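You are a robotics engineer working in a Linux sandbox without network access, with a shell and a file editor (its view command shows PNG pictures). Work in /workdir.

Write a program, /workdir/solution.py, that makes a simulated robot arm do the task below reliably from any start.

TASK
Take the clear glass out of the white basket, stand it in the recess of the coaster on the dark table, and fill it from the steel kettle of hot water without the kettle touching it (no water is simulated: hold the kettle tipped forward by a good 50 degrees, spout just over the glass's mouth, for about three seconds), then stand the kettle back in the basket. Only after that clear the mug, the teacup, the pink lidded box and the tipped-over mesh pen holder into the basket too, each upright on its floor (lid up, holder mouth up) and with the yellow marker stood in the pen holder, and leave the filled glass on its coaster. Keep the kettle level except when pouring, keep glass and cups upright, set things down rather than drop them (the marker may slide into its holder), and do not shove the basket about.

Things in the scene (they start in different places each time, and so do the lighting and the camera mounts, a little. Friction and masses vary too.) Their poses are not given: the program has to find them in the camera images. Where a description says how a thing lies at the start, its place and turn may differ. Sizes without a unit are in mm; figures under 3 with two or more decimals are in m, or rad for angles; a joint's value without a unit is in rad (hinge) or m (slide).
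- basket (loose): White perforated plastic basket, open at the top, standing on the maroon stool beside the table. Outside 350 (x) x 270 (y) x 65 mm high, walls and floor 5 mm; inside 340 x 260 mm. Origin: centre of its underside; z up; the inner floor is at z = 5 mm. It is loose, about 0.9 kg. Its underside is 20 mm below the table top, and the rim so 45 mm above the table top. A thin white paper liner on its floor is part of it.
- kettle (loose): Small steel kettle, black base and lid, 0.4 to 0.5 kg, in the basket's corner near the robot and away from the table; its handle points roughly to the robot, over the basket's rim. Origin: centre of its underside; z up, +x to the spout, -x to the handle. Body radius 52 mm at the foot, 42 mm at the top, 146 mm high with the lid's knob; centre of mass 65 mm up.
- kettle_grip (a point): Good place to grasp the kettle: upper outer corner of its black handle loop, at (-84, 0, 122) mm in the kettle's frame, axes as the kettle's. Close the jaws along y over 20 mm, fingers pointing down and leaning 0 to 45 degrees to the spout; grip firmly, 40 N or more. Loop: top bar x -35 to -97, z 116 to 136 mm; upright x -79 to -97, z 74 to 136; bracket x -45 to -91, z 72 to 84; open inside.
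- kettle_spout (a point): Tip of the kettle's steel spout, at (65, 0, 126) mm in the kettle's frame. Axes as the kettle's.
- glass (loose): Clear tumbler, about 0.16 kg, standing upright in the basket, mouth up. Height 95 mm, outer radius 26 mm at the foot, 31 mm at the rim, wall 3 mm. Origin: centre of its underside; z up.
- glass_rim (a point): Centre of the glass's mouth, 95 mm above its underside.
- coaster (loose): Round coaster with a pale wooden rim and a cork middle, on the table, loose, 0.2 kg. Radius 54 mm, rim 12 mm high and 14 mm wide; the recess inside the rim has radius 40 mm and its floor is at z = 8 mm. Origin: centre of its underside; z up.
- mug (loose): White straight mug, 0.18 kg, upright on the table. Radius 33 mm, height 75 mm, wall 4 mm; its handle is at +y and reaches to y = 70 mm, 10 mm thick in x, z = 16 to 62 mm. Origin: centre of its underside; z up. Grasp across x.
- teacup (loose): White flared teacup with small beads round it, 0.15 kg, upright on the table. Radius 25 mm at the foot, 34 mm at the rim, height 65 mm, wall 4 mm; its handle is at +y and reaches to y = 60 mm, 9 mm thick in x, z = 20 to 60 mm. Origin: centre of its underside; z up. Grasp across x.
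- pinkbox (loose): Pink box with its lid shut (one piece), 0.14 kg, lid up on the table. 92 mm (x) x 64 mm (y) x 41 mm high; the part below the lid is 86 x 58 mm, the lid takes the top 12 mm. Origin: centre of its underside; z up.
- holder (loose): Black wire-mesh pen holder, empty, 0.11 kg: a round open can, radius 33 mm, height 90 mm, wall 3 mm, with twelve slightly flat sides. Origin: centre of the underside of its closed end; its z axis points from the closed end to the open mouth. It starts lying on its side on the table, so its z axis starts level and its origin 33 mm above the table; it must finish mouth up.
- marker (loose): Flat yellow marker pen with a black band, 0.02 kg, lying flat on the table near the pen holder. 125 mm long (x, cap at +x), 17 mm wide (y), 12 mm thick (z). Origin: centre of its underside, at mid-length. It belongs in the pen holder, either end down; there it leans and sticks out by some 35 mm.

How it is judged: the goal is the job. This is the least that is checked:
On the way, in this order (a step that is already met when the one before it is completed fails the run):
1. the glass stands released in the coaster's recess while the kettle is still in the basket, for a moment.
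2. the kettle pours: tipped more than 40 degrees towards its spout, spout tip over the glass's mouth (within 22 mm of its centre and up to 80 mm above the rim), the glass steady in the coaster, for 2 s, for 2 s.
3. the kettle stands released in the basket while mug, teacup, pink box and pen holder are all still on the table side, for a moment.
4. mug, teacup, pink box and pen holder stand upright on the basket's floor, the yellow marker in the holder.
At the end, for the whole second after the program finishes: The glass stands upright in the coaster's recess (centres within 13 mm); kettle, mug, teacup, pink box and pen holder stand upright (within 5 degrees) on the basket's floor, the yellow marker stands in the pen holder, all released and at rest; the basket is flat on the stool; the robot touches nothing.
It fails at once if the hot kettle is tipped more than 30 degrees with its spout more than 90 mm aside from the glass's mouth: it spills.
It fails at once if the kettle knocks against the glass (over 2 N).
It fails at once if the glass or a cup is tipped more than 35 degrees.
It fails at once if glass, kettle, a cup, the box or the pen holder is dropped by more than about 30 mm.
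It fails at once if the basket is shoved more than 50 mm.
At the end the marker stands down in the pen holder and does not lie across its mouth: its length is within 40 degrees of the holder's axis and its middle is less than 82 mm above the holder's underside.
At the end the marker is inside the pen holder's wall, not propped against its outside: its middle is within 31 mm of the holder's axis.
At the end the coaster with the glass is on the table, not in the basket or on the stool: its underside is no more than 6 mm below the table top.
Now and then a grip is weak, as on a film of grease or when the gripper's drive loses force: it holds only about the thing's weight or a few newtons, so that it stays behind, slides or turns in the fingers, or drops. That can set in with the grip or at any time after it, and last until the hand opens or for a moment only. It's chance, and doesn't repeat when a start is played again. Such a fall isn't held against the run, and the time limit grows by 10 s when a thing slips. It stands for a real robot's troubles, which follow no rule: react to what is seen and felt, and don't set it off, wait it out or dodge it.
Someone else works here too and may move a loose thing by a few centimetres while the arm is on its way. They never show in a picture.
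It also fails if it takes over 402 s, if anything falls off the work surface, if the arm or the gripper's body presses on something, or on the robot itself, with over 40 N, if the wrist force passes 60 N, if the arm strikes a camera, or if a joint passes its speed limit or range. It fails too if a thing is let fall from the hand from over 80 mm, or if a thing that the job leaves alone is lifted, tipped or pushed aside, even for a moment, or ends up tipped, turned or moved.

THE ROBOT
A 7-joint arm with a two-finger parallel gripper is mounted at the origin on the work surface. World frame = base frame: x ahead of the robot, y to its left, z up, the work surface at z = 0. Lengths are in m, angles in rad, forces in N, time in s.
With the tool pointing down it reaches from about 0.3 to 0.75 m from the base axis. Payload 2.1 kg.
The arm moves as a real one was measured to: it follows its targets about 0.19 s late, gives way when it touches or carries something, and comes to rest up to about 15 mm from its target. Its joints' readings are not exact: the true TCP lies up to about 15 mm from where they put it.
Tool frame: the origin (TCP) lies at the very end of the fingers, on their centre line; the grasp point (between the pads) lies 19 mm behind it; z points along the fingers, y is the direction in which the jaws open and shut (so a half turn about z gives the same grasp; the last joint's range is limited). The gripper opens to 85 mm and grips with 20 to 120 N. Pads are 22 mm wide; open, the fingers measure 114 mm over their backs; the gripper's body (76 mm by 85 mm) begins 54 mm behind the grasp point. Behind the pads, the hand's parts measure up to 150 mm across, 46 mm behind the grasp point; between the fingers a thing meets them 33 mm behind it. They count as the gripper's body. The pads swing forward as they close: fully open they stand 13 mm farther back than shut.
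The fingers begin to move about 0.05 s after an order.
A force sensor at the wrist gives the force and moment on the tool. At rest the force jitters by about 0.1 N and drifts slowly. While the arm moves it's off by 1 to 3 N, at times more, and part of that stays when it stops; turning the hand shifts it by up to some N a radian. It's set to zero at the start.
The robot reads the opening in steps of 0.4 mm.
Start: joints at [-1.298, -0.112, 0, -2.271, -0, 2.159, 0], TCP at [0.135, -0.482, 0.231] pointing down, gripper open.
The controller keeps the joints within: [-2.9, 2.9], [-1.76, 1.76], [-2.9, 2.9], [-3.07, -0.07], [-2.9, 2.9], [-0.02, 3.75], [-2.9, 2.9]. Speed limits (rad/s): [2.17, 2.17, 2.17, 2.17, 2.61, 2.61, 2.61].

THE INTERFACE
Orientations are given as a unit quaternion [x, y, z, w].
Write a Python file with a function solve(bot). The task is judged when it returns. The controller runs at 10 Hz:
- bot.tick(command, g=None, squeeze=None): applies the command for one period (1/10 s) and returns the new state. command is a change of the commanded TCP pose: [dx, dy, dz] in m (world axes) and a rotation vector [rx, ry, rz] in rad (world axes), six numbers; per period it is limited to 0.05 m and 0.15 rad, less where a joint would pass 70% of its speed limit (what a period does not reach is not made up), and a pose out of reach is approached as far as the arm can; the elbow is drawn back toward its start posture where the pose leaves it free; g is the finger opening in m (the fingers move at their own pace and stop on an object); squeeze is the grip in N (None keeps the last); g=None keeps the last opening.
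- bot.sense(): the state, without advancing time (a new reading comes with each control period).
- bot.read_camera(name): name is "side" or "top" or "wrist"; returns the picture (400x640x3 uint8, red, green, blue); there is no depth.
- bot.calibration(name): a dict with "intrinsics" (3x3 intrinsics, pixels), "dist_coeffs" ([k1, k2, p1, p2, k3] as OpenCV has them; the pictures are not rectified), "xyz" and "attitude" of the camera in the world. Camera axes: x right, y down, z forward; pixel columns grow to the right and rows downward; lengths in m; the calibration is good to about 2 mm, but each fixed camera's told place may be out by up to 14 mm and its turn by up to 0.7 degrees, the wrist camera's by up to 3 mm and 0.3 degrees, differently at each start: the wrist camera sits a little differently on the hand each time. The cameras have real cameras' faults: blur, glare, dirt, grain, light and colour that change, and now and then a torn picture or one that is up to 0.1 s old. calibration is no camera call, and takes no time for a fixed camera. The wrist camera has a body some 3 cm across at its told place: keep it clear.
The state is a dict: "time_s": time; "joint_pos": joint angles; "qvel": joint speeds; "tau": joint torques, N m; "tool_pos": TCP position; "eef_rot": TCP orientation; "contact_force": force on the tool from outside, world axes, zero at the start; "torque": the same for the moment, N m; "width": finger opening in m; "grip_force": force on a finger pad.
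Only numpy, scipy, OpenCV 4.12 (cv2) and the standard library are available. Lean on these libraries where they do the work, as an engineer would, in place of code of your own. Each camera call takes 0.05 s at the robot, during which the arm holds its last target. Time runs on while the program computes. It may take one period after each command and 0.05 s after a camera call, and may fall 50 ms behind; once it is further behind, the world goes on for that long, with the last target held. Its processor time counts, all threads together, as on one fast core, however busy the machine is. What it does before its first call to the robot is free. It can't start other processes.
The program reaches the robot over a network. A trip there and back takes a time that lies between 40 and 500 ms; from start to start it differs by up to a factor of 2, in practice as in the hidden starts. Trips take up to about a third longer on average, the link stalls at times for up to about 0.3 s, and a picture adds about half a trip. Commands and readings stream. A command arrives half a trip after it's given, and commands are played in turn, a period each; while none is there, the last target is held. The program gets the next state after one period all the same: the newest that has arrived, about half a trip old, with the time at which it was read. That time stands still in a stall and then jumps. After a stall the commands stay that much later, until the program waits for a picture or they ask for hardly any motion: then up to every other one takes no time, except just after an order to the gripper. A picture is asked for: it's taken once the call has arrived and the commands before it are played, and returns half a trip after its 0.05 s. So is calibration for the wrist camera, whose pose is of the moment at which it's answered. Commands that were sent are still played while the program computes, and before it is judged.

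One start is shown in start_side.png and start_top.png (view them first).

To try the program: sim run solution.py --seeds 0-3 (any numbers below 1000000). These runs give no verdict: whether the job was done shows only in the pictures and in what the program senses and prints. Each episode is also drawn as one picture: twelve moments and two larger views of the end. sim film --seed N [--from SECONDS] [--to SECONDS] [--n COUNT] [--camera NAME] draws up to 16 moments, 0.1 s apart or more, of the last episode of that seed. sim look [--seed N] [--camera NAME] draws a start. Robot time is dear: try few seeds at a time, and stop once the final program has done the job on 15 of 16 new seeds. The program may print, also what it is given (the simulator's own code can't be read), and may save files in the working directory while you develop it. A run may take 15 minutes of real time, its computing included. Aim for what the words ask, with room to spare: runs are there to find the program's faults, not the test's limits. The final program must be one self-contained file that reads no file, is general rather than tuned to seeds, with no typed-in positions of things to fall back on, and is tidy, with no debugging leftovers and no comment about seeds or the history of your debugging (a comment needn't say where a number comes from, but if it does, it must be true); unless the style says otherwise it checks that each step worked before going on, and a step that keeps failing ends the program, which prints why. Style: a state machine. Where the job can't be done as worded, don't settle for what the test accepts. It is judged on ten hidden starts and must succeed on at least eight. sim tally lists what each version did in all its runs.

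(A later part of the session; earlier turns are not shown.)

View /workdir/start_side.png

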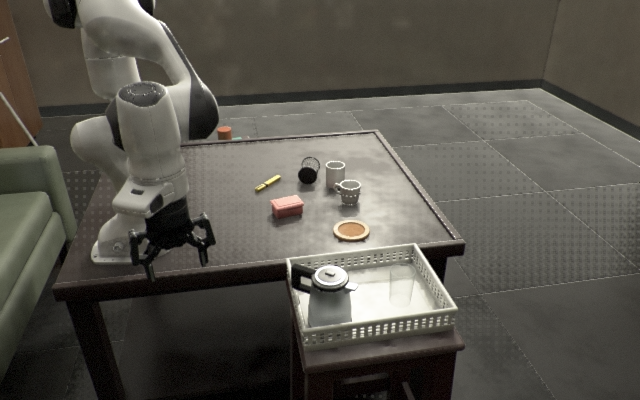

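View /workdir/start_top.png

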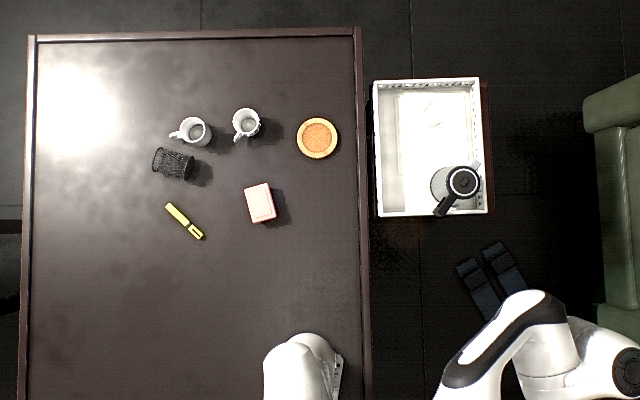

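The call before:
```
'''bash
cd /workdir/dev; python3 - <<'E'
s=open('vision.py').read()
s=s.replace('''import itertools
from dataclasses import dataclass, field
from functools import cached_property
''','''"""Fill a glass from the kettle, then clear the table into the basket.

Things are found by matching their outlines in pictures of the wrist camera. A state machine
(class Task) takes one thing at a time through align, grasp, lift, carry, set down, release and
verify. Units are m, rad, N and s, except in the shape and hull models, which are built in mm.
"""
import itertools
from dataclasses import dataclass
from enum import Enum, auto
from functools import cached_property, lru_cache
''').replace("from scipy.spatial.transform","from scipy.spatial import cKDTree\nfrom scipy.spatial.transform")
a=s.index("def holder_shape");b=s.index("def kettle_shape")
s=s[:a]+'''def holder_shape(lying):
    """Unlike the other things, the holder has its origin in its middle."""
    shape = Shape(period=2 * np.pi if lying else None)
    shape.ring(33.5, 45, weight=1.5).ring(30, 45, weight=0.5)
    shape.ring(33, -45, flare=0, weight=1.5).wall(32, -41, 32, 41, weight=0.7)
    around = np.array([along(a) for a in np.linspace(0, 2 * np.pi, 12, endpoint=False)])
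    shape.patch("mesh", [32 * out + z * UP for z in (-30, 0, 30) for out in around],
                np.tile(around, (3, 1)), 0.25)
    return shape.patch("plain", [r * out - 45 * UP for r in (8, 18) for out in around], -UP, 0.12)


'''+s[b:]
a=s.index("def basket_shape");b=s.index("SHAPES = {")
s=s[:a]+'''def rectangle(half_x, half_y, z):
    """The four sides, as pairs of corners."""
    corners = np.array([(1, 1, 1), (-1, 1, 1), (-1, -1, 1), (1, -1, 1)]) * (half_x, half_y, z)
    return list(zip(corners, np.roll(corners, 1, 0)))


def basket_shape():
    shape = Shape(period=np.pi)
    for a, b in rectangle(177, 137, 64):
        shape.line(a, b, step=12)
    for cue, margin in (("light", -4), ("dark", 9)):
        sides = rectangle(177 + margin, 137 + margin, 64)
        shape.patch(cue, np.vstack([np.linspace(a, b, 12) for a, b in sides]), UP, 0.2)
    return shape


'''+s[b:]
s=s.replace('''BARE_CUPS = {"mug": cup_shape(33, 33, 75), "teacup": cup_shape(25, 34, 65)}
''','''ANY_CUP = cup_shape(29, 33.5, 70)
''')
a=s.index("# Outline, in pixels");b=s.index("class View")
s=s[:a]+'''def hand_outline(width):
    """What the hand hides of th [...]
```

View /workdir/dev/a.png

```text
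../data/f319035.pkl
   coaster  0.76 [599.  62.  -0.] yaw 0 tilt 0  0.35s
   pinkbox  0.53 [642. 305.  -0.] yaw 11 tilt 0  0.75s
   marker   0.65 [427. 313.  -1.] yaw 70 tilt 0  0.71s
   mug      0.63 [450. 191.  -1.] yaw -55 tilt 0  1.68s
   teacup   0.54 [613. 203.   0.] yaw 53 tilt 0  0.00s
   holder   0.62 [551. 371.  32.] yaw 54 tilt 90  1.49s
Traceback (most recent call last):
  File "/workdir/dev/t4.py", line 17, in <module>
    sc.find_cups(T);sc.find('holder',T,TABLE_AREA);sc.find_basket(V[0]);sc.find('kettle',V[:1],sc.basket_area(),True);sc.find('glass',V[1+2*e:2+2*e],sc.basket_area(),True)
                                                   ~~~~~~~~~~~~~~^^^^^^
  File "/workdir/dev/../solution.py", line 812, in find_basket
    found = search(SHAPES["basket"], [view], *STOOL_AREA, 0.007, np.arange(-0.3, 0.31, 0.05))
  File "/workdir/dev/../solution.py", line 403, in search
    row[chosen] = score(shape, views, R, grid[chosen], 3)
                  ~~~~~^^^^^^^^^^^^^^^^^^^^^^^^^^^^^^^^^^
  File "/workdir/dev/../solution.py", line 361, in score
    total = sum(view.evidence(shape, R[i:i + 400], p[i:i + 400], blur) for view in views)
  File "/workdir/dev/../solution.py", line 361, in <genexpr>
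    total = sum(view.evidence(shape, R[i:i + 400], p[i:i + 400], blur) for view in views)
                ~~~~~~~~~~~~~^^^^^^^^^^^^^^^^^^^^^^^^^^^^^^^^^^^^^^^^^
  File "/workdir/dev/../solution.py", line 350, in evidence
    seen = self.sample(self.cue(cue), *flatten(points.T.astype(np.float32)))
                       ~~~~~~~~^^^^^
  File "/workdir/dev/../solution.py", line 311, in cue
    self.maps[name] = cv2.merge([np.clip(value, 0, 1) * self.free, self.free])
                      ~~~~~~~~~^^^^^^^^^^^^^^^^^^^^^^^^^^^^^^^^^^^^^^^^^^^^^^^
cv2.error: OpenCV(4.12.0) /io/opencv/modules/core/src/merge.dispatch.cpp:130: error: (-215:Assertion failed) mv[i].size == mv[0].size && mv[i].depth() == depth in function 'merge'
```

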